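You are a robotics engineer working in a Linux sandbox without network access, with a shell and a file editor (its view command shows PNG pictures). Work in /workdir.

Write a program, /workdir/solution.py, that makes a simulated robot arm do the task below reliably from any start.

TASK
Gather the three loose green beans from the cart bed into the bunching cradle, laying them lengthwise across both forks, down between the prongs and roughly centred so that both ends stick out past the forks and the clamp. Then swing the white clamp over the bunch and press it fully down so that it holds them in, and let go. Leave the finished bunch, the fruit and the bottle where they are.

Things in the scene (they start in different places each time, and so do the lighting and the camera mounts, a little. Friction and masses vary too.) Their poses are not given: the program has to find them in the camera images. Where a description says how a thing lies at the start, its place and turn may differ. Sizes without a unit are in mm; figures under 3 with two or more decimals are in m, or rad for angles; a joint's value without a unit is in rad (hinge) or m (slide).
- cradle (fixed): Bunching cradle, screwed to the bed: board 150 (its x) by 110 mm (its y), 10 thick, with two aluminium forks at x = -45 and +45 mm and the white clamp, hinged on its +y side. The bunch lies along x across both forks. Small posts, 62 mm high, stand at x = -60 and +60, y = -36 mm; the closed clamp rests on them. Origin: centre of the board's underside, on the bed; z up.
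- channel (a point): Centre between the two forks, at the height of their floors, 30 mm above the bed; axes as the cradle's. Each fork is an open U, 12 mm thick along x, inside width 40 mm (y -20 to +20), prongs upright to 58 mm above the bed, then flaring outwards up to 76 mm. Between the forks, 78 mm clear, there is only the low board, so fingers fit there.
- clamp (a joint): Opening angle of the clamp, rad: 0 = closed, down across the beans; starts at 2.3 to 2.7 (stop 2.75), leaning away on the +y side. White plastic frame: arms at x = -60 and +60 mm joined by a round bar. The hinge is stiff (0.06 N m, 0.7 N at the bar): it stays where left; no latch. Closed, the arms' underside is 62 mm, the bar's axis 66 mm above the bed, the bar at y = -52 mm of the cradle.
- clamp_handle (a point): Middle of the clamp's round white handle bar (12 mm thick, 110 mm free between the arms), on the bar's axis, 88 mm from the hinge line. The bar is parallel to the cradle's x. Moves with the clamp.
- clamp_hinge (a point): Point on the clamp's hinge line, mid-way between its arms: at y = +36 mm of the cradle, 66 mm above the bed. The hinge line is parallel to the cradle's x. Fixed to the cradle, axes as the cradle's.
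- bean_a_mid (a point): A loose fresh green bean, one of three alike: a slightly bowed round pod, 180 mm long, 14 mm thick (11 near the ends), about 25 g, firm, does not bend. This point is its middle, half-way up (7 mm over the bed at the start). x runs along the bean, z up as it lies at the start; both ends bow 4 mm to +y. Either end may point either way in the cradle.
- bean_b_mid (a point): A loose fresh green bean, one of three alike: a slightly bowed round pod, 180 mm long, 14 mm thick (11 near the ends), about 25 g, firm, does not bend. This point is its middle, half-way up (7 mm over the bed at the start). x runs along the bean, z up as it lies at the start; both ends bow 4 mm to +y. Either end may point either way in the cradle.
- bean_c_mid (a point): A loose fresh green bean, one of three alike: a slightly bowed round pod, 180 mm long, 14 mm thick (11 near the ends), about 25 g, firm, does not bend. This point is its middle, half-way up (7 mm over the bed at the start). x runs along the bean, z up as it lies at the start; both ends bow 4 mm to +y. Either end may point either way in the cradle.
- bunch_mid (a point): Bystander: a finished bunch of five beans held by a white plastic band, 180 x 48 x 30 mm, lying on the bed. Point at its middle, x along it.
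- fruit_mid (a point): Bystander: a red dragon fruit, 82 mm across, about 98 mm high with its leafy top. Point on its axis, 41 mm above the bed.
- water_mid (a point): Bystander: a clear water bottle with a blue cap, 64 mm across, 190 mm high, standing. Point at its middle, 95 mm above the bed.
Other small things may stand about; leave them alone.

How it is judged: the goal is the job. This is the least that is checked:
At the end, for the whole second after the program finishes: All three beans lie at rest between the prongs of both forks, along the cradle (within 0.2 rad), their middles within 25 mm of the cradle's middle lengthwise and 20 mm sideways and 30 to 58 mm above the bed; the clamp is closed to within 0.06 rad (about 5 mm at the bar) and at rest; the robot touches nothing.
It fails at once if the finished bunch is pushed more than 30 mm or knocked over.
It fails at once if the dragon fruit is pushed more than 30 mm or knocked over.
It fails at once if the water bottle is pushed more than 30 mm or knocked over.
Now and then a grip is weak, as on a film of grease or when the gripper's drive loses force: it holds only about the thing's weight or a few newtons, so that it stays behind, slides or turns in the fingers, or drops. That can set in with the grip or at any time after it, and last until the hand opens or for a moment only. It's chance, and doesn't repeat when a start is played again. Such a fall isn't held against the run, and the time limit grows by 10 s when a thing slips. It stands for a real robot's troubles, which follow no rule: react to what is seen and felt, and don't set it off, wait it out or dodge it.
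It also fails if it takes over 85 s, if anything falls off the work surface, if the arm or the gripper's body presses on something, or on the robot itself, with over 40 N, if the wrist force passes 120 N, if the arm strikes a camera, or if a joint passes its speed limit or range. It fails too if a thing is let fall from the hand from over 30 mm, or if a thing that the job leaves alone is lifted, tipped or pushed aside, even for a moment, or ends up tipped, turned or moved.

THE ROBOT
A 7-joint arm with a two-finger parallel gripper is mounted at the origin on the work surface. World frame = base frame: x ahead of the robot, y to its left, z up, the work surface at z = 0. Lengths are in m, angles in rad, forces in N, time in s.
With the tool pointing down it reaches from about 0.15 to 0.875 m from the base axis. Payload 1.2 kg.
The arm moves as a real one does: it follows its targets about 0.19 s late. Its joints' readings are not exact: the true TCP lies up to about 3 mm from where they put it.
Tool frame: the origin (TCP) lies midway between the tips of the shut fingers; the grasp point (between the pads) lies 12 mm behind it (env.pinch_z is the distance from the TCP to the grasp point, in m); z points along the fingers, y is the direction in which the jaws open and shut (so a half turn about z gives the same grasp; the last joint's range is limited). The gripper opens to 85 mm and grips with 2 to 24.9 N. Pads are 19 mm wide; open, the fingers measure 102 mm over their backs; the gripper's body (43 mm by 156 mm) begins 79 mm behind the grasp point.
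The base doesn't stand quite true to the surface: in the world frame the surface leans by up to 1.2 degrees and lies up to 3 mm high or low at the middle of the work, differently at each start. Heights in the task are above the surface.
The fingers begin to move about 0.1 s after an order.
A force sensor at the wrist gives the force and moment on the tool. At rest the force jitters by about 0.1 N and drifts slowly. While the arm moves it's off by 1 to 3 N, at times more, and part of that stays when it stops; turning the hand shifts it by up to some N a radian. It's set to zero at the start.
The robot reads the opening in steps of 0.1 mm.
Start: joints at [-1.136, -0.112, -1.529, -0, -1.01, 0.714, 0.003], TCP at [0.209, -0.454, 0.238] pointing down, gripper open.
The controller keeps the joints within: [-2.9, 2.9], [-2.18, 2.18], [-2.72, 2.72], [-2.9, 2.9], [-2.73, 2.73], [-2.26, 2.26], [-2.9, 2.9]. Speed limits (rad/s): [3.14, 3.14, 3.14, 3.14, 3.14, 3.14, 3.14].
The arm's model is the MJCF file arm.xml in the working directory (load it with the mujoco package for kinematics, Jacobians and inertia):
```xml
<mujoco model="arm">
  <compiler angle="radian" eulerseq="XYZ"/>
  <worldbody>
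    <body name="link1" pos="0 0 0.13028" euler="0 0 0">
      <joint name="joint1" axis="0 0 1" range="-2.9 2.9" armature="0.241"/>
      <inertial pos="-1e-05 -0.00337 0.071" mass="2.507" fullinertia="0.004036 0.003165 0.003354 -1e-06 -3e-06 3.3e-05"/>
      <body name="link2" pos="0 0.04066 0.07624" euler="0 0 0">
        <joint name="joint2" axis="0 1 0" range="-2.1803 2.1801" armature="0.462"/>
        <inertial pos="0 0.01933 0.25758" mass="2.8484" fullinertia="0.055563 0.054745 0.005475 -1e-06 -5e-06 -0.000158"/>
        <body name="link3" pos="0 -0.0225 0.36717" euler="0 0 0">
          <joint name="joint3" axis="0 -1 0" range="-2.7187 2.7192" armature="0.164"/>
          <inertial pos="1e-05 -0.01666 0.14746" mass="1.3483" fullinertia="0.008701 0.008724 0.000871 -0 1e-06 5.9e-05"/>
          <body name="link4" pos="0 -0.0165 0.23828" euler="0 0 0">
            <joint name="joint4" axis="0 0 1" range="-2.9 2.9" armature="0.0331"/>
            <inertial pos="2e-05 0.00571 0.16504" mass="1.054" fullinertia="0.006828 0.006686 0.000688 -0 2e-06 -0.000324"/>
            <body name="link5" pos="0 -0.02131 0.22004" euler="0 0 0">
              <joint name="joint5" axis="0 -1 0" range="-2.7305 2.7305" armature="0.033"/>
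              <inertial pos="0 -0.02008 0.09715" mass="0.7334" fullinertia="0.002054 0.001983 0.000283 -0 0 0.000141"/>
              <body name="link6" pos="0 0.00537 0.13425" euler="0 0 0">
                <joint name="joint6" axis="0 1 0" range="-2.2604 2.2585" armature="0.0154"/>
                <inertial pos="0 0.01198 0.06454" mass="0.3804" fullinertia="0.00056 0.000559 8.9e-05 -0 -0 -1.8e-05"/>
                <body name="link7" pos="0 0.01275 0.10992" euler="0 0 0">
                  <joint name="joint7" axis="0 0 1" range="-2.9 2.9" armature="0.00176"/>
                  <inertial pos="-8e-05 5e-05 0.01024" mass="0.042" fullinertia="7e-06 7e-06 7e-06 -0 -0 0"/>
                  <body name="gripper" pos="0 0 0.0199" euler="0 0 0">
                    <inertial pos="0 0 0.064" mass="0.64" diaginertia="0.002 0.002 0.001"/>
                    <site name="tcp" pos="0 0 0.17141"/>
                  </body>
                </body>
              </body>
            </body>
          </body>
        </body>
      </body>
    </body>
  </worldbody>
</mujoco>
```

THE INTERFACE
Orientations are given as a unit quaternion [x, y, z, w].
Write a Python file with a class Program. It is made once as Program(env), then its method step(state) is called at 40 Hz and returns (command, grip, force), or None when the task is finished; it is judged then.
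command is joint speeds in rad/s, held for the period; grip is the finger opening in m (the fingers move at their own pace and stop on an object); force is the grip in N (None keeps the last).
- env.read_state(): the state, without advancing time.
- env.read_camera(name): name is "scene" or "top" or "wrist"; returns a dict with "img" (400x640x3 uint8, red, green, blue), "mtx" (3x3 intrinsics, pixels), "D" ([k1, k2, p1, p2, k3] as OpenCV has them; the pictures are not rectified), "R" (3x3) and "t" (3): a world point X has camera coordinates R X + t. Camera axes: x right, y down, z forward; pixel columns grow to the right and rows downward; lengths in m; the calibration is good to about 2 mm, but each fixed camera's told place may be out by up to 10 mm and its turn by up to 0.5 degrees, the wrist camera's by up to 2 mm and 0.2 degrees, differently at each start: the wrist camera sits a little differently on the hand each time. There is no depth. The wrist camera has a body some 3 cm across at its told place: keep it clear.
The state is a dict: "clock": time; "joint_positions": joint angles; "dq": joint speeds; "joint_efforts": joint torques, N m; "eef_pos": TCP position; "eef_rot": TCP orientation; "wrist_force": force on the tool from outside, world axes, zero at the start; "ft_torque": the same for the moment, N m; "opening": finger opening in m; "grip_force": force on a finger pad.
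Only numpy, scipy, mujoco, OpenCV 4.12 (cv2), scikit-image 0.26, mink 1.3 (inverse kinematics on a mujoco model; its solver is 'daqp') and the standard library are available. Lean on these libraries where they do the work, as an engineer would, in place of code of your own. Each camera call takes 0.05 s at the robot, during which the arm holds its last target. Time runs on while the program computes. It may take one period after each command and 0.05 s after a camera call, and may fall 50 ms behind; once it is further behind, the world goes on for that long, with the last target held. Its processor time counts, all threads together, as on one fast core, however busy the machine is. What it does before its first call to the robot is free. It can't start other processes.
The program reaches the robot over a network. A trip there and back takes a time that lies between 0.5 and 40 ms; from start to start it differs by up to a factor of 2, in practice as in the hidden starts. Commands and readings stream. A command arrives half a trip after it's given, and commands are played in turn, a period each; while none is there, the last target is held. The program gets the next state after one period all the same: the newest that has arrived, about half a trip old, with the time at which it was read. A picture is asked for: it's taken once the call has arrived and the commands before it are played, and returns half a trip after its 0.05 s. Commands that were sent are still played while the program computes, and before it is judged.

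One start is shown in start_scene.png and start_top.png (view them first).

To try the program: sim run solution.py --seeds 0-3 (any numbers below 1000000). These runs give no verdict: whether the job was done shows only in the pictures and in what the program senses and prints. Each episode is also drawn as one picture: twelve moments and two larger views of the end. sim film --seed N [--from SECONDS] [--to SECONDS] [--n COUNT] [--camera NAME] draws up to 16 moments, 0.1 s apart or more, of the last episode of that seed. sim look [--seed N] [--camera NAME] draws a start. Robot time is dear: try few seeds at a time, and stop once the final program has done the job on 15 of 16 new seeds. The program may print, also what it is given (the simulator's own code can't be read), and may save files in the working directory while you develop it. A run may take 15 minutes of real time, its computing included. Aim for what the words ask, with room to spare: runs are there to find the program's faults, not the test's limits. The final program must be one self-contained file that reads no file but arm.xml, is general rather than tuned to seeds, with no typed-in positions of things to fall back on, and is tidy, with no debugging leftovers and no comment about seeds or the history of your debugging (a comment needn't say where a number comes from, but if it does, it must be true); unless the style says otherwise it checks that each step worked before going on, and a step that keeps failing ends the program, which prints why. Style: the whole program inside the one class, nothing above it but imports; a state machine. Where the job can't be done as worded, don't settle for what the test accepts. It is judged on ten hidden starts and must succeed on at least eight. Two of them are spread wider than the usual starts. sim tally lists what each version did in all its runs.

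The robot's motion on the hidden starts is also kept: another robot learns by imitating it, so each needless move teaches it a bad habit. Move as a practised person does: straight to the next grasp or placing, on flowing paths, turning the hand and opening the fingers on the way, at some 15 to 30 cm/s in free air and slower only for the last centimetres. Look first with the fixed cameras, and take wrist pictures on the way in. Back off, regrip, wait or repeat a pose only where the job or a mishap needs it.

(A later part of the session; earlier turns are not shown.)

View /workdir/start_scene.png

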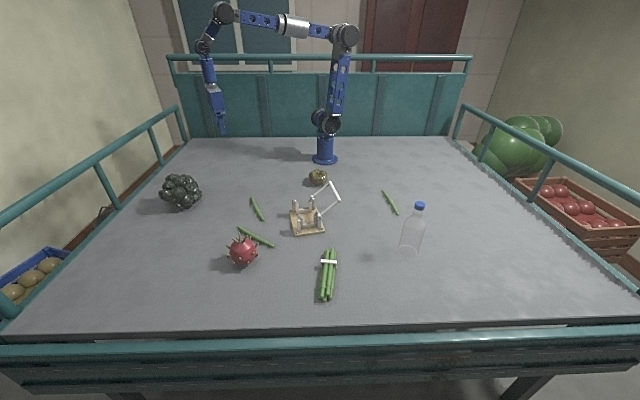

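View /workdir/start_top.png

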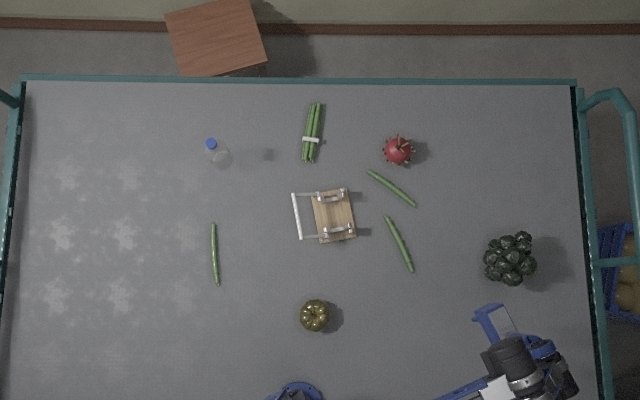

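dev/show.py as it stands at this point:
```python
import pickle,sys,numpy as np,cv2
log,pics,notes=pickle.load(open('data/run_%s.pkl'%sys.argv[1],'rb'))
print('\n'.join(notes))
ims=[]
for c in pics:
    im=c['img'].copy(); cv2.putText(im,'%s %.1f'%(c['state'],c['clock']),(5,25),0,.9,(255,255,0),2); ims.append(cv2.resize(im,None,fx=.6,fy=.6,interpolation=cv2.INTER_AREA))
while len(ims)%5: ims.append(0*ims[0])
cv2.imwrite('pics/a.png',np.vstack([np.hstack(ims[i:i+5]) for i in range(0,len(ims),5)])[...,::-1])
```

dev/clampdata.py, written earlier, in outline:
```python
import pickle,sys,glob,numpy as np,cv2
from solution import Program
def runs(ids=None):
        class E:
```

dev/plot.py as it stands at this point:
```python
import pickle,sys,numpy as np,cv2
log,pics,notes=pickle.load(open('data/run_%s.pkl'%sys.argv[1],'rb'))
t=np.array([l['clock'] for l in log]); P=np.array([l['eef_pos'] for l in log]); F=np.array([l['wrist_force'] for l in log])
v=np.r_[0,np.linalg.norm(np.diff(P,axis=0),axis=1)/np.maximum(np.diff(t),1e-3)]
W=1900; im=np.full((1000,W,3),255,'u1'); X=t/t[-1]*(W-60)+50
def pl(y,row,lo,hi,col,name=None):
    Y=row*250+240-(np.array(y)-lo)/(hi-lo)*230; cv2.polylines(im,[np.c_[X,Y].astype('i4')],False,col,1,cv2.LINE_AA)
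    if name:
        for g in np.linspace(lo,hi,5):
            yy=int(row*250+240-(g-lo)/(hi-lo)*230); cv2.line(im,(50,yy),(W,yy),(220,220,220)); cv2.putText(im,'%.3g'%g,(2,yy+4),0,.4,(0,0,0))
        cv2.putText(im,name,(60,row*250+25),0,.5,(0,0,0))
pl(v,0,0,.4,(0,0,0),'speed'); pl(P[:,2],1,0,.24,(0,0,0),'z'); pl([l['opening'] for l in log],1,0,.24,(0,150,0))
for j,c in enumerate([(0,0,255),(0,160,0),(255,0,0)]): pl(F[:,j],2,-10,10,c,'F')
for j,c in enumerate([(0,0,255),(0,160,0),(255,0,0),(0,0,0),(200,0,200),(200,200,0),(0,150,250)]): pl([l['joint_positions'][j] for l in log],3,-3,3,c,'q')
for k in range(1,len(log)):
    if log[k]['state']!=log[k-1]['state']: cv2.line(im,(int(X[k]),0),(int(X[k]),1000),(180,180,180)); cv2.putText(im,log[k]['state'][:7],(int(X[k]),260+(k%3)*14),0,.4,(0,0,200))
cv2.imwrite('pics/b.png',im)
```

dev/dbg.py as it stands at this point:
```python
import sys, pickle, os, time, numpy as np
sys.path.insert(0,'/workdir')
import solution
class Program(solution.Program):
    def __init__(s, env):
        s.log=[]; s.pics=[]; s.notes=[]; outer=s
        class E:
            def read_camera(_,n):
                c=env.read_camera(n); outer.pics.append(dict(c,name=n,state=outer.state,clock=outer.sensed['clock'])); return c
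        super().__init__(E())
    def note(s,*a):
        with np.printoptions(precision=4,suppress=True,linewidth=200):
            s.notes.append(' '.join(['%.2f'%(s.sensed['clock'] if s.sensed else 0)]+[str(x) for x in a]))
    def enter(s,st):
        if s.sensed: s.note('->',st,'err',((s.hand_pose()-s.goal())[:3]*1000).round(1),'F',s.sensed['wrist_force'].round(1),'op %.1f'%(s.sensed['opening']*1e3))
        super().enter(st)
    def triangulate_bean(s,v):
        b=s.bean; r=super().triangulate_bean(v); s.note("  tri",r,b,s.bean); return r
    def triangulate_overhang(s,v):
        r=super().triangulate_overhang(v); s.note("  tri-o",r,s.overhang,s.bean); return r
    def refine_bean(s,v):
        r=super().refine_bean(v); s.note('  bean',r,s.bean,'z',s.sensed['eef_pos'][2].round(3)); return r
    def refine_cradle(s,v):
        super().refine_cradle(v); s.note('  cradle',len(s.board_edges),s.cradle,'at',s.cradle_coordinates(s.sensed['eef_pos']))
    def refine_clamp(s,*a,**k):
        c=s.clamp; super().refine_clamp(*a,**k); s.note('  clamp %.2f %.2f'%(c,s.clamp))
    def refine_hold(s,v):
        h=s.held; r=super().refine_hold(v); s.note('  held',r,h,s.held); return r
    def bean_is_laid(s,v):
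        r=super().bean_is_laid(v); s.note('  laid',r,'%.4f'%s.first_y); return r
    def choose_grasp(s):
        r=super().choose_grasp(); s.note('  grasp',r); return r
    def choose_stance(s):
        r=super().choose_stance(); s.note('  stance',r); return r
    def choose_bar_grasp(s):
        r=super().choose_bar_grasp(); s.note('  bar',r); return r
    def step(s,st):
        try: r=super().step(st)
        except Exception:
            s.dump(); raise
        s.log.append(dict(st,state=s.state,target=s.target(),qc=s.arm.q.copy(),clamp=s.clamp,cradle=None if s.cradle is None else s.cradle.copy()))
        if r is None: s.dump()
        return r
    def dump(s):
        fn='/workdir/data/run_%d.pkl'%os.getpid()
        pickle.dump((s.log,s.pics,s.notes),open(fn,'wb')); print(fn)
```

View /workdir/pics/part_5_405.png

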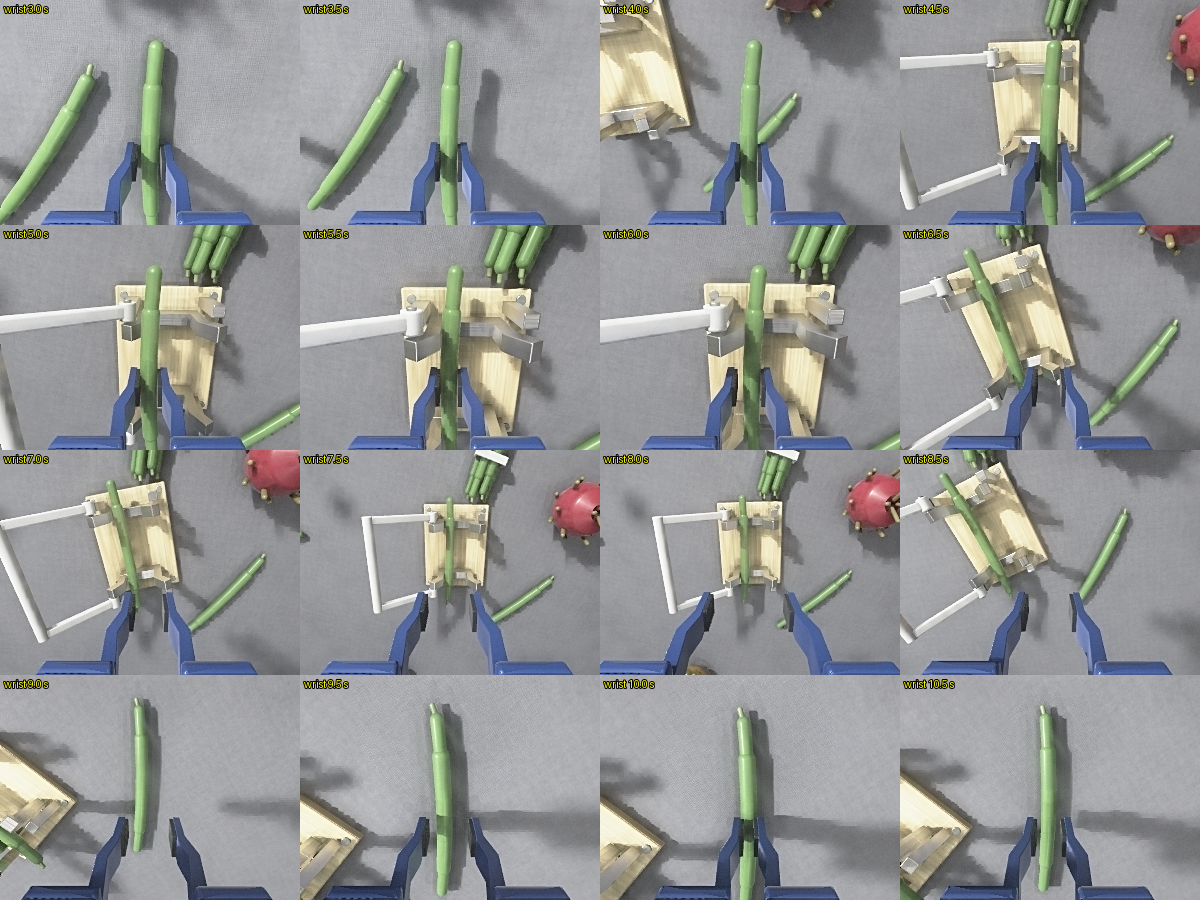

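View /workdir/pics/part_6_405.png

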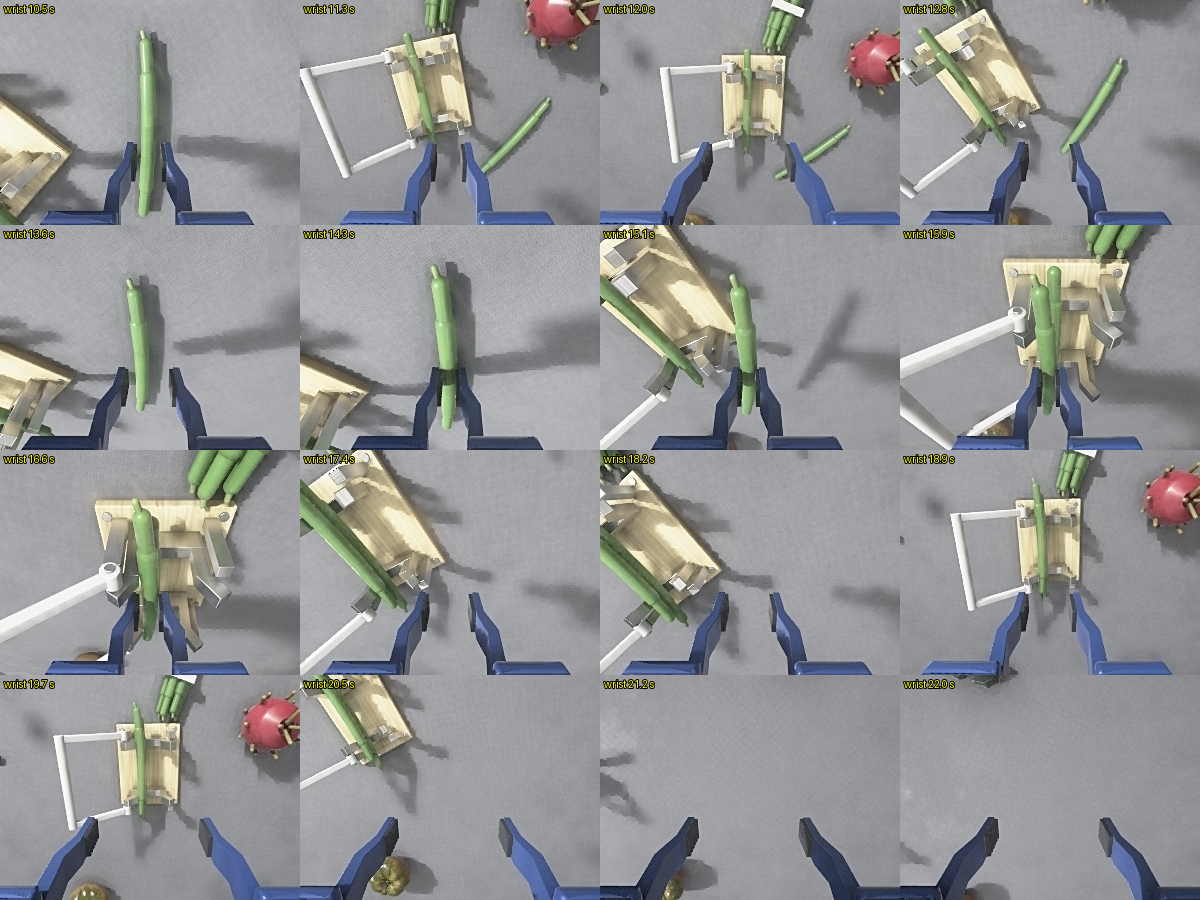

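```bash
cd /workdir && sed -i "s|        r=super().bean_is_laid(v); s.note('  laid',r,'%.4f'%s.first_y); return r|        r=super().bean_is_laid(v); s.note('  laid',r,'%.4f'%s.first_y,s.bean,s.loose); return r|" dev/dbg.py && sim run dev/dbg.py --seeds 405 | tee /tmp/o.txt; P=$(grep -o 'run_[0-9]*' /tmp/o.txt | cut -c5-); python dev/show.py $P | head -40
```

View /workdir/pics/a.png

```text
seed 405: ran (22.96 s, 0.05 s of it while the program computed)
  peaks (forces smoothed over 0.04 s; joint_speed as a share of its limit): {'wrist_N': 17.03, 'joint_speed': 0.49}
  printed:
    Bunch clamped after 21.6 s.
    /workdir/data/run_29831.pkl
seed 405 drawn, picture: /workdir/pics/film_60_405.png
1 run
0.00 -> reach_bean err [ 0.1  3.3 -5.2] F [0. 0. 0.] op 84.6
0.00   grasp [0. 0. 0.]
1.82   bean True [ 0.5073 -0.3324  0.0048  0.0433  0.0001 -0.0039] z 0.102
2.27   bean True [ 0.5065 -0.3324  0.0039  0.04   -0.0003 -0.0039] z 0.049
2.78 -> grip_bean err [-0.2 -0.1  2.5] F [ 0.3 -1.1  0. ] op 26.0
3.06 -> carry err [-0.6  0.2 -0.7] F [-0.  -1.1  1. ] op 13.6
3.06   stance [0.     0.2657 0.    ]
4.33   cradle 1 [ 0.5802 -0.091   0.001   0.2629] at [-0.0349 -0.0489  0.1051]
4.33   held True [ 0.0006  0.      0.0052  0.     -0.0009 -0.0039] [-0.0006  0.0002  0.0043 -0.0049  0.002  -0.0036]
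4.87   cradle 2 [ 0.5802 -0.0926  0.001   0.2574] at [0.0017 0.0105 0.0943]
4.87   held True [-0.0006  0.0002  0.0043 -0.0049  0.002  -0.0036] [-0.0005  0.0003  0.0028 -0.0055  0.0048 -0.0037]
5.44 -> release err [-0.6 -0.6  2.8] F [ 0.9 -1.1 -0.4] op 13.6
5.62 -> reach_bean err [-0.7 -2.  -0.1] F [ 0.5 -1.2  0.2] op 16.0
5.62   grasp [ 0.    -0.589  0.   ]
6.22   laid True 0.0076 [ 0.4982 -0.2381  0.008  -0.589   0.      0.    ] [array([ 0.4822,  0.2459,  0.008 , -0.9817,  0.    ,  0.    ])]
6.77   bean True [ 0.4966 -0.2445  0.01   -0.6102 -0.0002  0.0037] z 0.097
7.22   bean True [ 0.4958 -0.2428  0.0138 -0.5962 -0.0833  0.0038] z 0.051
7.66 -> grip_bean err [-1.6 -0.4  1. ] F [ 1.  -2.3 -1.3] op 26.1
7.96 -> carry err [-0.3  2.5 -2. ] F [ 0.1 -1.5 -0.4] op 11.1
7.96   stance [0.     0.2574 0.    ]
8.93   cradle 3 [ 0.5801 -0.0921  0.0022  0.2624] at [-0.045  -0.053   0.1116]
8.93   held True [ 0.0021  0.      0.0064  0.     -0.0077  0.0038] [ 0.0002  0.0002 -0.0097 -0.0022 -0.0049  0.0038]
9.89 -> release err [ 0.  -0.2  2.8] F [ 0.1 -0.7 -1.3] op 11.1
10.07 -> reach_bean err [ 0.1 -0.2  0.2] F [ 0.1 -1.3 -0.1] op 13.6
10.07   grasp [ 0.     -0.9817  0.    ]
10.67   laid True 0.0076 [ 0.4822  0.2459  0.008  -0.9817  0.      0.    ] []
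12.10   bean True [ 0.4799  0.2533  0.0032 -0.9601  0.0002 -0.0038] z 0.146
12.70   bean True [ 0.48    0.2524  0.0037 -0.9595 -0.0004 -0.0038] z 0.053
13.22 -> grip_bean err [ 0.4 -0.4  2.3] F [ 0.6  0.2 -1.1] op 26.0
13.50 -> carry err [-0.9 -0.3 -0.8] F [ 0.3 -0.4  0.8] op 13.6
13.50   stance [0.     0.2624 0.    ]
15.38   cradle 4 [ 0.5797 -0.0939  0.0048  0.2736] at [0.0005 0.0479 0.1455]
15.38   held True [ 0.0003  0.      0.0053  0.     -0.0002 -0.0038] [ 0.0019  0.0002  0.0042 -0.0029  0.0014 -0.0037]
16.36 -> release err [-0.2  0.2  2.4] F [-0.3 -0.3 -0.8] op 13.6
16.53 -> reach_clamp err [-0.3  0.1 -0.1] F [ 0.3 -1.2 -0.3] op 16.0
16.53   bar [0.     0.2736 0.    ]
17.46   laid True 0.0076 None []
17.46   clamp 2.59 2.65
18.12 -> grip_clamp err [-0.2 -0.5  2.3] F [ 0.5 -0.7 -0.7] op 40.0
18.52 -> swing err [-0.5 -3.1 -1.4] F [ 0.7 -3.1 -2.2] op 11.8
```

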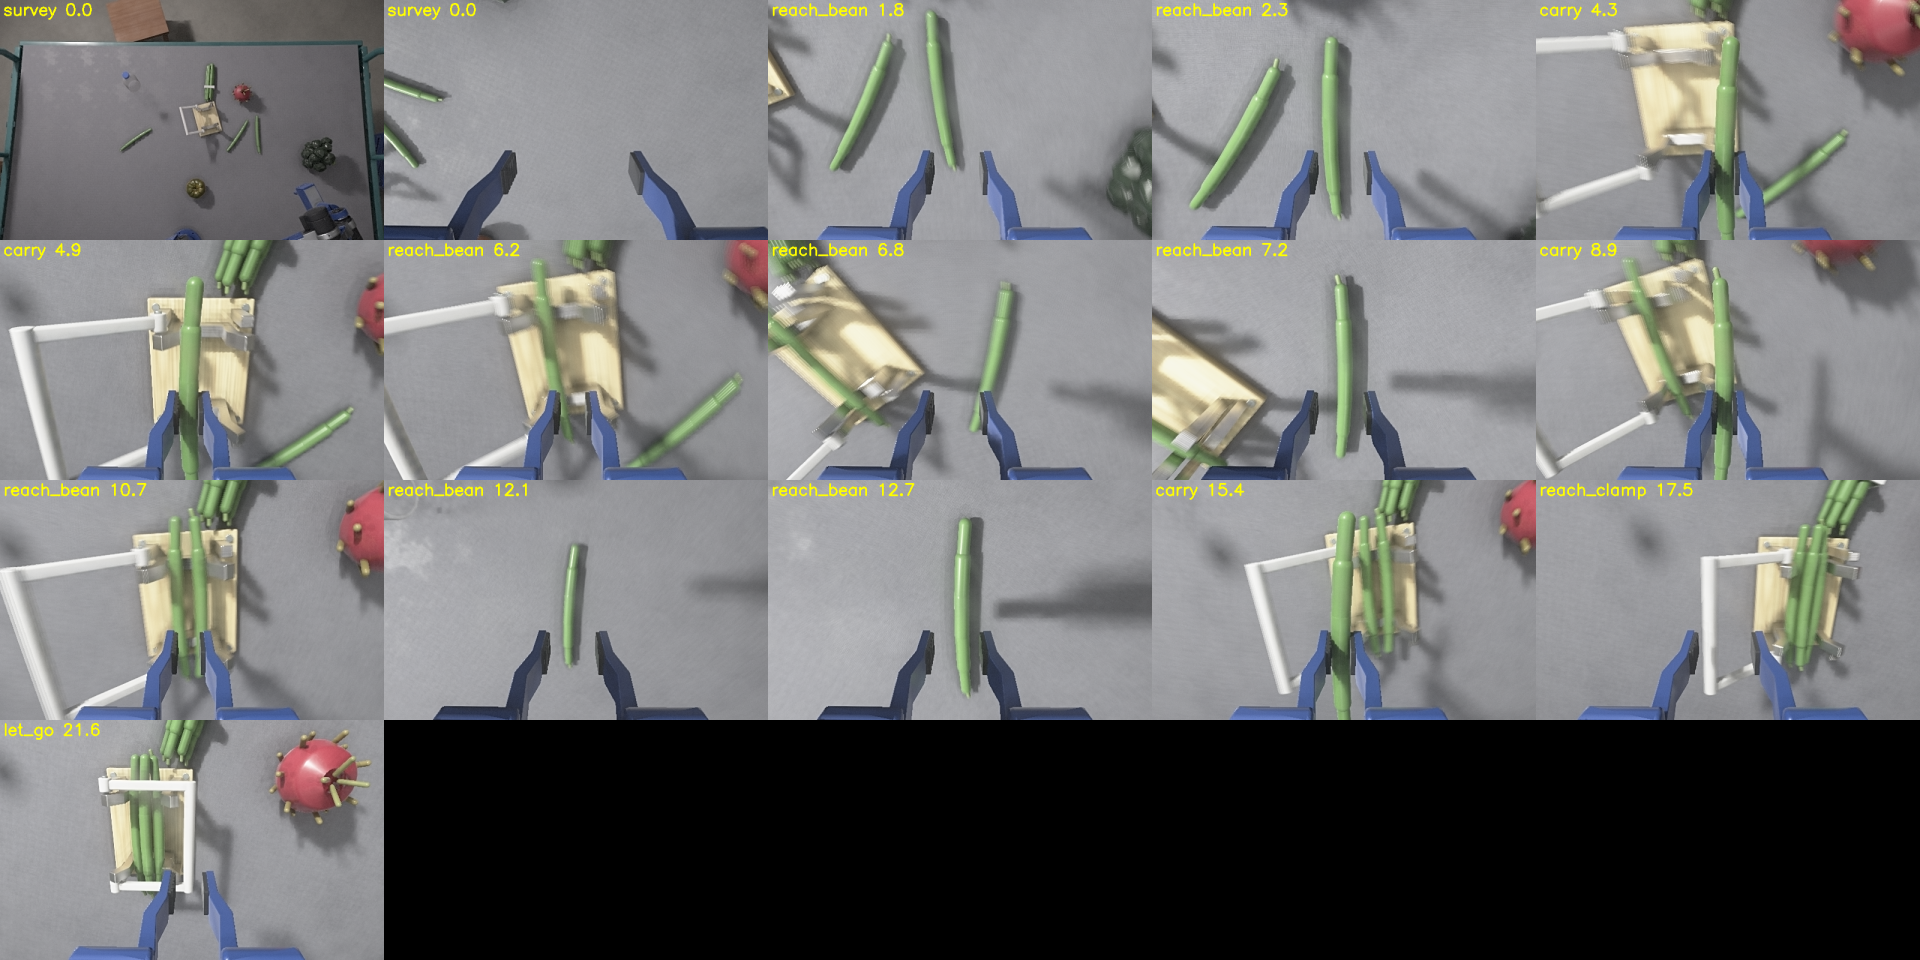

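```bash
cd /workdir && cat > dev/b1.py <<'E'
import sys; sys.path.insert(0,'dev')
from clampdata import *
from scipy.spatial.transform import Rotation as R
def parse(n): return np.array(n[n.index('[')+1:n.index(']')].split(),float)
for f,p,views,tc,notes,log in runs(['29831','9741','22288','18781','5184','6386','6388','6389','6390','32502','32503','13839','25900']):
    T=np.array([l['clock'] for l in log])
    print(f)
    N=[n for n in notes if '  bean True' in n]
    for n in N:
        t=float(n.split()[0]); b=parse(n); v=min(views[2:],key=lambda v:abs(v.c['clock']-t))
        i=np.argmin(abs(T-t)); j=i+1
        vel=(log[j]['eef_pos']-log[i]['eef_pos'])/(T[j]-T[i]); w=(R.from_quat(log[j]['eef_rot'])*R.from_quat(log[i]['eef_rot']).inv()).as_rotvec()/(T[j]-T[i])
        g=np.r_[b[:4],0,b[5]]; g=p.best_match(lambda x:p.contrast(v,v.green,p.bean_outline(x),0.004),g,np.array([.01,.01,.012,.05,.001,.001]),20)
        s,_,sh=p.fit(v,v.green,p.bean_outline,g,np.r_[g[:4],0,0],np.array([.02,.02,.01,.1,.004,.004]))
        print('  %.1f'%t,'joint',(b[:3]*1e3).round(1),'%.3f %.3f'%(b[3],b[4]),' alone',(s[:3]*1e3).round(1),'%.3f %.3f sh %.2f'%(s[3],s[4],sh),'v',vel.round(2),'wz %.2f'%w[2])
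E
OMP_NUM_THREADS=1 python dev/b1.py; python dev/plot.py 29831
```

View /workdir/pics/b.png

```text
data/run_13839.pkl
  1.7 joint [ 402.8 -473.5   11.7] 0.430 0.000  alone [ 402.8 -473.5   12.8] 0.431 0.000 sh 1.00 v [ 0.09 -0.01 -0.16] wz 0.74
  2.1 joint [ 402.5 -473.5   12.1] 0.428 0.001  alone [ 402.  -473.5   13.1] 0.428 0.000 sh 1.00 v [-0.02 -0.01 -0.13] wz -0.06
  5.6 joint [ 439.3 -426.    12.2] 0.404 0.000  alone [ 439.3 -426.    11.9] 0.403 0.000 sh 1.00 v [-0.11 -0.19 -0.17] wz 0.00
  6.1 joint [ 439.2 -425.6   12.2] 0.403 0.000  alone [ 439.  -425.4   12. ] 0.402 0.000 sh 1.00 v [-0.    0.   -0.14] wz 0.03
  11.5 joint [ 489.7 -236.     9.1] 0.254 0.001  alone [ 489.8 -236.     9.2] 0.254 0.000 sh 1.00 v [-0.12 -0.12 -0.09] wz 0.04
  11.9 joint [ 489.8 -235.9    9.2] 0.254 0.001  alone [ 490.  -235.7    9.4] 0.254 0.000 sh 1.00 v [-0.01 -0.02 -0.13] wz -0.02
  18.3 joint [564.6 396.6   3.3] 1.521 0.000  alone [564.6 396.5   3.6] 1.521 0.000 sh 1.00 v [-0.01  0.1  -0.11] wz 0.27
  18.7 joint [564.5 396.2   3.1] 1.520 0.001  alone [564.3 395.7   3.3] 1.519 0.000 sh 1.00 v [-0.02 -0.   -0.16] wz 0.05
  23.5 joint [619.  -69.3  24.7] 0.862 -0.280  alone [618.4 -73.2  46.4] 0.906 0.000 sh 0.98 v [-0.03 -0.02 -0.09] wz 0.81
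  23.9 joint [619.5 -70.1  29.7] 0.869 -0.300  alone [618.7 -73.   37.7] 0.902 0.000 sh 0.88 v [ 0.01  0.02 -0.19] wz 0.39
  25.3 joint [619.2 -72.7  36.1] 0.906 0.171  alone [618.9 -73.3  47.6] 0.904 0.000 sh 0.95 v [ 0.04  0.06 -0.13] wz 0.27
  25.8 joint [618.5 -73.8  40.2] 0.904 0.084  alone [618.  -74.8  29.2] 0.902 0.000 sh 0.71 v [-0.02 -0.05 -0.15] wz -0.03
data/run_18781.pkl
  2.1 joint [ 578.1 -419.     1.3] -1.159 0.000  alone [ 578.2 -419.2    1.6] -1.159 0.000 sh 1.00 v [ 0.11  0.02 -0.14] wz -0.01
  2.5 joint [ 578.  -418.9    1.5] -1.159 0.000  alone [ 577.8 -418.8    1.7] -1.159 0.000 sh 1.00 v [-0.01 -0.01 -0.16] wz 0.04
  7.8 joint [ 584.6 -234.8    1.1] -0.098 0.000  alone [ 584.6 -234.8    0.9] -0.098 0.000 sh 0.81 v [-0.06 -0.2  -0.09] wz -0.19
  8.2 joint [ 584.5 -234.6    2.1] -0.093 0.000  alone [ 584.3 -234.5    3.1] -0.090 0.000 sh 1.00 v [ 0.    0.01 -0.15] wz 0.12
  13.3 joint [470.6 274.8   6.9] -0.042 0.000  alone [470.7 274.7   7.2] -0.042 0.000 sh 1.00 v [-0.07  0.12 -0.13] wz -0.02
  13.9 joint [470.5 274.5   7.6] -0.043 -0.000  alone [470.2 274.2   7.6] -0.044 0.000 sh 1.00 v [-0.01 -0.   -0.16] wz -0.06
data/run_22288.pkl
  2.4 joint [ 597.4 -211.9   10.5] 0.860 0.000  alone [ 597.5 -211.8   10.6] 0.861 0.000 sh 0.90 v [ 0.09  0.06 -0.13] wz 0.45
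  2.9 joint [ 597.  -212.2   10.6] 0.859 0.000  alone [ 596.6 -212.7   10.6] 0.858 0.000 sh 1.00 v [ 0.01 -0.05 -0.13] wz 0.02
  8.1 joint [597.1 337.8   3.8] -0.459 0.000  alone [597.3 337.6   4.8] -0.458 0.000 sh 1.00 v [-0.05  0.15 -0.13] wz -0.14
  8.7 joint [597.4 336.9   4.6] -0.462 -0.001  alone [597.1 335.7   4.6] -0.458 0.000 sh 1.00 v [-0.    0.   -0.16] wz -0.00
  14.0 joint [ 657.3 -258.    12.6] 0.737 0.000  alone [ 657.4 -258.    13.2] 0.738 0.000 sh 0.95 v [-0.01 -0.14 -0.1 ] wz 0.38
  14.5 joint [ 657.2 -257.8   12.4] 0.735 0.000  alone [ 657.  -257.7   12.2] 0.734 0.000 sh 0.98 v [-0.02 -0.01 -0.14] wz 0.05
data/run_25900.pkl
  1.9 joint [ 508.2 -306.6    6.4] -1.393 0.000  alone [ 508.2 -307.4    7.5] -1.393 0.000 sh 0.90 v [ 0.12  0.06 -0.14] wz -0.09
  2.4 joint [ 507.7 -307.     7.3] -1.393 -0.001  alone [ 507.2 -307.1    7.2] -1.395 0.000 sh 0.98 v [-0.01  0.02 -0.15] wz -0.07
  7.7 joint [ 437.1 -184.2    8.4] 0.352 0.000  alone [ 437.1 -184.2    8.7] 0.353 0.000 sh 0.95 v [-0.07 -0.13 -0.08] wz 0.10
  8.2 joint [ 437.1 -184.1    8.3] 0.352 0.000  alone [ 437.1 -184.     8.4] 0.352 0.000 sh 1.00 v [-0.01 -0.01 -0.13] wz 0.08
  20.0 joint [ 624.3 -113.     7.3] 0.176 0.000  alone [ 624.4 -113.     7.6] 0.176 0.000 sh 1.00 v [-0.16 -0.03  0.11] wz -0.02
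  20.6 joint [ 624.5 -113.1    6.9] 0.175 0.000  alone [ 624.8 -113.1    6.5] 0.175 0.000 sh 1.00 v [-0.01  0.   -0.14] wz 0.11
  26.1 joint [378.  468.    7.3] 1.284 0.000  alone [378.  468.    7.4] 1.284 0.000 sh 1.00 v [-0.04  0.1  -0.12] wz 0.24
  26.6 joint [377.9 467.5   7.2] 1.283 0.001  alone [377.8 466.8   6.9] 1.282 0.000 sh 1.00 v [-0.01 -0.02 -0.15] wz -0.05
data/run_29831.pkl
  1.8 joint [ 507.3 -332.4    4.8] 0.043 0.000  alone [ 507.3 -332.5    4.9] 0.043 0.000 sh 1.00 v [ 0.12  0.05 -0.15] wz 0.45
  2.3 joint [ 506.5 -332.4    3.9] 0.040 -0.000  alone [ 505.7 -332.5    3.4] 0.036 0.000 sh 1.00 v [ 0.01  0.05 -0.15] wz 0.12
  6.8 joint [ 496.6 -244.5   10. ] -0.610 -0.000  alone [ 492.4 -243.2    4.2] -0.615 -0.000 sh 0.93 v [-0.09 -0.18 -0.07] wz -0.84
  7.2 joint [ 495.8 -242.8   13.8] -0.596 -0.083  alone [ 493.2 -240.9    2. ] -0.598 0.000 sh 1.00 v [-0.01 -0.02 -0.14] wz -0.08
  12.1 joint [479.9 253.3   3.2] -0.960 0.000  alone [480.  253.3   3.7] -0.959 0.000 sh 1.00 v [-0.04  0.13 -0.14] wz -0.45
  12.7 joint [480.  252.4   3.7] -0.960 -0.000  alone [480.  251.    3.1] -0.955 0.000 sh 0.98 v [-0.    0.01 -0.16] wz 0.01
data/run_32502.pkl
  1.7 joint [ 499.7 -464.3    0.2] -0.717 0.000  alone [ 499.6 -464.3    0.7] -0.716 0.000 sh 1.00 v [ 0.16 -0.01 -0.16] wz 0.21
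  2.1 joint [ 499.5 -464.3    0. ] -0.717 0.000  alone [ 499.3 -464.3   -0.3] -0.717 0.000 sh 0.93 v [ 0.05 -0.04 -0.15] wz 0.01
  7.9 joint [ 572.1 -222.3    3. ] 0.028 0.000  alone [ 572.7 -222.2    4.1] 0.029 0.000 sh 0.69 v [-0.09 -0.17 -0.07] wz 0.10
  8.3 joint [ 572.  -222.4    3.1] 0.028 0.001  alone [ 571.9 -222.4    3.2] 0.027 0.000 sh 1.00 v [-0.   -0.02 -0.15] wz 0.08
  14.0 joint [473.6 411.9  14.9] -0.597 0.000  alone [474.5 411.1  16.8] -0.596 0.000 sh 1.00 v [-0.02  0.12 -0.11] wz -0.10
  14.6 joint [473.5 411.6  15.2] -0.597 0.000  alone [473.7 411.   16. ] -0.595 0.000 sh 0.98 v [-0.01 -0.   -0.14] wz -0.01
  26.9 joint [ 530.9 -135.3    4.5] -0.154 0.000  alone [ 530.9 -135.3    4.7] -0.155 -0.000 sh 1.00 v [ 0.15 -0.01 -0.04] wz -0.02
  27.4 joint [ 530.7 -135.2    4.2] -0.154 -0.000  alone [ 530.4 -135.1    3.8] -0.155 0.000 sh 1.00 v [ 0.02 -0.03 -0.13] wz -0.27
data/run_32503.pkl
  2.2 joint [ 549.  -270.1    4.1] -0.458 0.000  alone [ 549.3 -270.4    4.9] -0.457 0.000 sh 1.00 v [ 0.13  0.05 -0.13] wz 0.21
  2.6 joint [ 548.6 -270.3    4.1] -0.459 -0.000  alone [ 549.1 -271.     1.1] -0.456 0.000 sh 0.83 v [ 0.02 -0.03 -0.13] wz -0.00
  7.4 joint [ 627.9 -152.5    2.2] -0.614 -0.000  alone [ 628.8 -151.9    8. ] -0.616 0.000 sh 0.71 v [-0.01 -0.21 -0.09] wz -0.39
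  7.9 joint [ 627.8 -151.3    6. ] -0.616 -0.001  alone [ 627.6 -151.     5.4] -0.615 0.000 sh 1.00 v [-0.04 -0.03 -0.15] wz -0.09
  13.1 joint [523.5 368.5  12.1] -0.534 0.000  alone [524.8 367.6  14.6] -0.533 0.000 sh 0.98 v [-0.01  0.13 -0.12] wz -0.06
  13.7 joint [523.4 368.   12.6] -0.534 -0.000  alone [523.5 367.1  12.8] -0.534 0.000 sh 1.00 v [-0.01 -0.01 -0.14] wz -0.01
data/run_5184.pkl
  1.9 joint [ 529.5 -425.4    2.4] -0.892 0.000  alone [ 529.5 -425.4    3. ] -0.892 0.000 sh 1.00 v [ 0.12  0.01 -0.15] wz 0.09
  2.3 joint [ 529.3 -425.4    2.5] -0.893 0.000  alone [ 529.  -425.2    2.5] -0.893 0.000 sh 1.00 v [-0.01  0.03 -0.16] wz 0.06
  7.7 joint [ 491.1 -150.5    2.8] -0.867 0.000  alone [ 491.2 -150.3    3.5] -0.867 0.000 sh 0.95 v [-0.06 -0.2  -0.07] wz -0.90
  8.1 joint [ 491.2 -150.4    2.8] -0.865 0.000  alone [ 491.2 -150.3    3.2] -0.863 0.000 sh 1.00 v [-0.    0.01 -0.15] wz -0.04
  13.5 joint [422.8 434.9   3.1] -0.525 0.000  alone [422.7 434.9   3.9] -0.525 0.000 sh 1.00 v [-0.03  0.11 -0.13] wz -0.14
  14.1 joint [422.8 434.4   4.2] -0.527 -0.000  alone [422.4 434.    4.4] -0.527 0.000 sh 1.00 v [-0.01  0.   -0.17] wz 0.01
data/run_6386.pkl
  2.1 joint [ 588.  -406.2   10.5] 0.914 -0.000  alone [ 588.1 -406.2   10.6] 0.914 -0.000 sh 0.88 v [ 0.12  0.02 -0.14] wz -0.33
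  2.6 joint [ 587.3 -406.5   11.3] 0.915 0.000  alone [ 586.6 -407.     9.5] 0.913 -0.000 sh 0.95 v [-0.   -0.04 -0.13] wz -0.02
  8.7 joint [633.  349.7   2.6] -0.655 0.000  alone [633.1 349.6   2.9] -0.656 0.000 sh 1.00 v [-0.02  0.21 -0.12] wz -0.17
  9.4 joint [633.2 348.6   4.2] -0.659 -0.002  alone [632.7 347.    0.5] -0.657 0.000 sh 1.00 v [-0.01  0.01 -0.16] wz -0.00
  15.0 joint [ 453.2 -156.1    1.9] 0.004 -0.000  alone [ 453.5 -156.1    2.3] 0.004 -0.000 sh 0.95 v [-0.07 -0.12 -0.09] wz 0.14
  15.4 joint [ 453.5 -155.5    2.2] 0.003 -0.001  alone [ 453.6 -155.2    1.5] 0.003 -0.000 sh 1.00 v [-0.02 -0.   -0.16] wz 0.02
data/run_6388.pkl
  1.4 joint [ 413.8 -441.7   -2.2] -1.015 -0.000  alone [ 411.3 -435.6  -11.9] -1.018 -0.000 sh 0.81 v [ 0.13  0.01 -0.19] wz 0.11
  1.8 joint [ 412.1 -441.1    4.5] -1.022 -0.001  alone [ 407.8 -434.9    3.9] -1.036 0.000 sh 1.00 v [ 0.04 -0.01 -0.15] wz -0.10
  4.4 joint [ 402.3 -432.7    3.1] -1.027 0.000  alone [ 402.4 -432.9    3.4] -1.026 0.000 sh 1.00 v [-0.04 -0.02 -0.24] wz 0.04
  4.9 joint [ 402.4 -432.7    3.9] -1.027 0.000  alone [ 402.6 -432.5    4.2] -1.028 0.000 sh 1.00 v [ 0.    0.01 -0.13] wz -0.10
  11.4 joint [611.8 289.6   1. ] 1.241 0.000  alone [612.  290.1   1.9] 1.242 0.000 sh 1.00 v [ 0.02  0.04 -0.14] wz -0.60
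  12.1 joint [611.9 288.5  -0. ] 1.243 0.001  alone [612.2 288.2   0.9] 1.248 0.000 sh 1.00 v [-0.03 -0.09 -0.13] wz -0.01
  17.6 joint [540.7 365.8   1.5] -1.900 -0.000  alone [540.7 365.9   1.7] -1.900 -0.000 sh 1.00 v [-0.   -0.01 -0.07] wz 0.47
  18.1 joint [540.7 365.6   1. ] -1.903 -0.001  alone [540.7 365.5   0.7] -1.905 -0.000 sh 1.00 v [ 0.   -0.02 -0.15] wz -0.00
  23.2 joint [ 477.7 -138.5    3.9] -1.264 0.000  alone [ 477.7 -138.7    4.2] -1.265 -0.000 sh 1.00 v [-0.02 -0.16 -0.09] wz -0.68
  23.6 joint [ 478.  -138.2    4.9] -1.261 -0.002  alone [ 478.  -136.8    3.2] -1.257 0.000 sh 0.98 v [-0.02 -0.   -0.14] wz -0.07
data/run_6389.pkl
  1.5 joint [ 426.7 -416.9    2.6] -0.644 0.000  alone [ 426.6 -416.9    3.2] -0.644 0.000 sh 1.00 v [ 0.13  0.03 -0.18] wz 0.35
  1.9 joint [ 426.6 -416.8    2.5] -0.644 0.000  alone [ 426.4 -416.7    2.6] -0.644 0.000 sh 1.00 v [-0.01  0.01 -0.16] wz -0.15
  8.4 joint [503.5 417.8  15.8] -0.314 0.000  alone [503.7 417.7  16.3] -0.313 0.000 sh 1.00 v [-0.03  0.14 -0.14] wz -0.06
  9.0 joint [503.6 417.4  16.4] -0.315 -0.001  alone [503.5 416.9  16.2] -0.314 0.000 sh 1.00 v [-0.01 -0.   -0.15] wz 0.02
  15.0 joint [ 607.3 -338.5    4.8] -0.064 -0.000  alone [ 607.6 -338.5    5.1] -0.064 -0.000 sh 0.90 v [ 0.   -0.14 -0.1 ] wz 0.01
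  15.4 joint [ 607.2 -338.5    4.7] -0.063 -0.000  alone [ 607.1 -338.5    4.7] -0.062 0.000 sh 1.00 v [-0.02 -0.02 -0.16] wz -0.01
data/run_6390.pkl
  2.1 joint [ 477.3 -324.6    9. ] 0.912 0.000  alone [ 477.3 -324.6    9.4] 0.913 0.000 sh 0.98 v [ 0.09  0.04 -0.13] wz 0.64
  2.6 joint [ 477.1 -324.7    9.2] 0.913 0.000  alone [ 476.8 -324.7   10.2] 0.915 0.000 sh 0.95 v [-0.   -0.01 -0.13] wz -0.03
  8.2 joint [588.4 222.8   5.4] 0.338 -0.000  alone [587.6 222.5   6.4] 0.339 -0.000 sh 1.00 v [-0.06  0.08 -0.13] wz 0.09
  8.9 joint [588.3 222.5   4.9] 0.339 0.000  alone [587.8 222.    4.5] 0.338 -0.000 sh 1.00 v [ 0.11  0.03 -0.11] wz -0.02
  12.6 joint [444.9 208.8   6.2] 0.322 0.000  alone [444.8 208.8   6.7] 0.323 0.000 sh 1.00 v [ 0.11  0.04 -0.05] wz 0.02
  13.0 joint [444.8 208.7   6. ] 0.322 0.000  alone [444.6 208.5   6.4] 0.322 0.000 sh 1.00 v [ 0.02  0.02 -0.11] wz -0.06
  18.5 joint [ 511.1 -132.     7.8] -1.255 0.000  alone [ 511.2 -132.     8.3] -1.255 0.000 sh 1.00 v [-0.06 -0.11 -0.09] wz -0.80
  19.0 joint [ 511.  -132.1    7.4] -1.255 0.001  alone [ 511.  -132.1    7.3] -1.255 0.000 sh 1.00 v [-0.   -0.   -0.14] wz -0.05
data/run_9741.pkl
  2.2 joint [ 470.2 -227.8   11.1] 1.070 0.000  alone [ 470.2 -227.8   11.2] 1.070 0.000 sh 1.00 v [ 0.09  0.07 -0.12] wz 0.67
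  2.6 joint [ 469.5 -228.1   10.7] 1.067 0.000  alone [ 468.8 -228.5   10.7] 1.064 0.000 sh 0.95 v [-0.03  0.02 -0.13] wz 0.07
  5.2 joint [ 466.3 -226.7   10.2] 1.067 0.000  alone [ 466.3 -226.6   10.9] 1.068 0.000 sh 1.00 v [-0.03 -0.04 -0.22] wz 0.03
  5.7 joint [ 466.1 -226.6   10.1] 1.067 0.001  alone [ 465.8 -226.6   10.9] 1.067 0.000 sh 0.95 v [-0.01  0.   -0.14] wz 0.05
  10.9 joint [607.8 269.9   2.1] -0.001 0.000  alone [605.5 270.4  -3.2] -0.002 0.000 sh 0.90 v [-0.12  0.14 -0.11] wz -0.11
  11.6 joint [612.  269.1  10.6] 0.004 0.000  alone [603.9 268.1  -7.4] -0.004 -0.000 sh 0.71 v [ 0.   -0.01 -0.16] wz -0.03
  20.8 joint [484.  275.9   2.5] 0.555 0.000  alone [483.9 275.8   2.5] 0.556 0.000 sh 1.00 v [0.14 0.07 0.09] wz -0.01
  21.4 joint [483.3 275.4   1.2] 0.555 -0.000  alone [482.8 275.1   0.4] 0.556 0.000 sh 1.00 v [-0.    0.01 -0.14] wz 0.12
  27.1 joint [ 577.2 -279.6    7.8] -0.861 0.000  alone [ 577.7 -280.1    8.7] -0.860 0.000 sh 0.98 v [-0.01 -0.12 -0.09] wz -0.28
  27.5 joint [ 577.5 -279.3    8.5] -0.859 -0.001  alone [ 578.1 -279.6    9.1] -0.855 0.000 sh 0.95 v [-0.03  0.01 -0.14] wz -0.03
```

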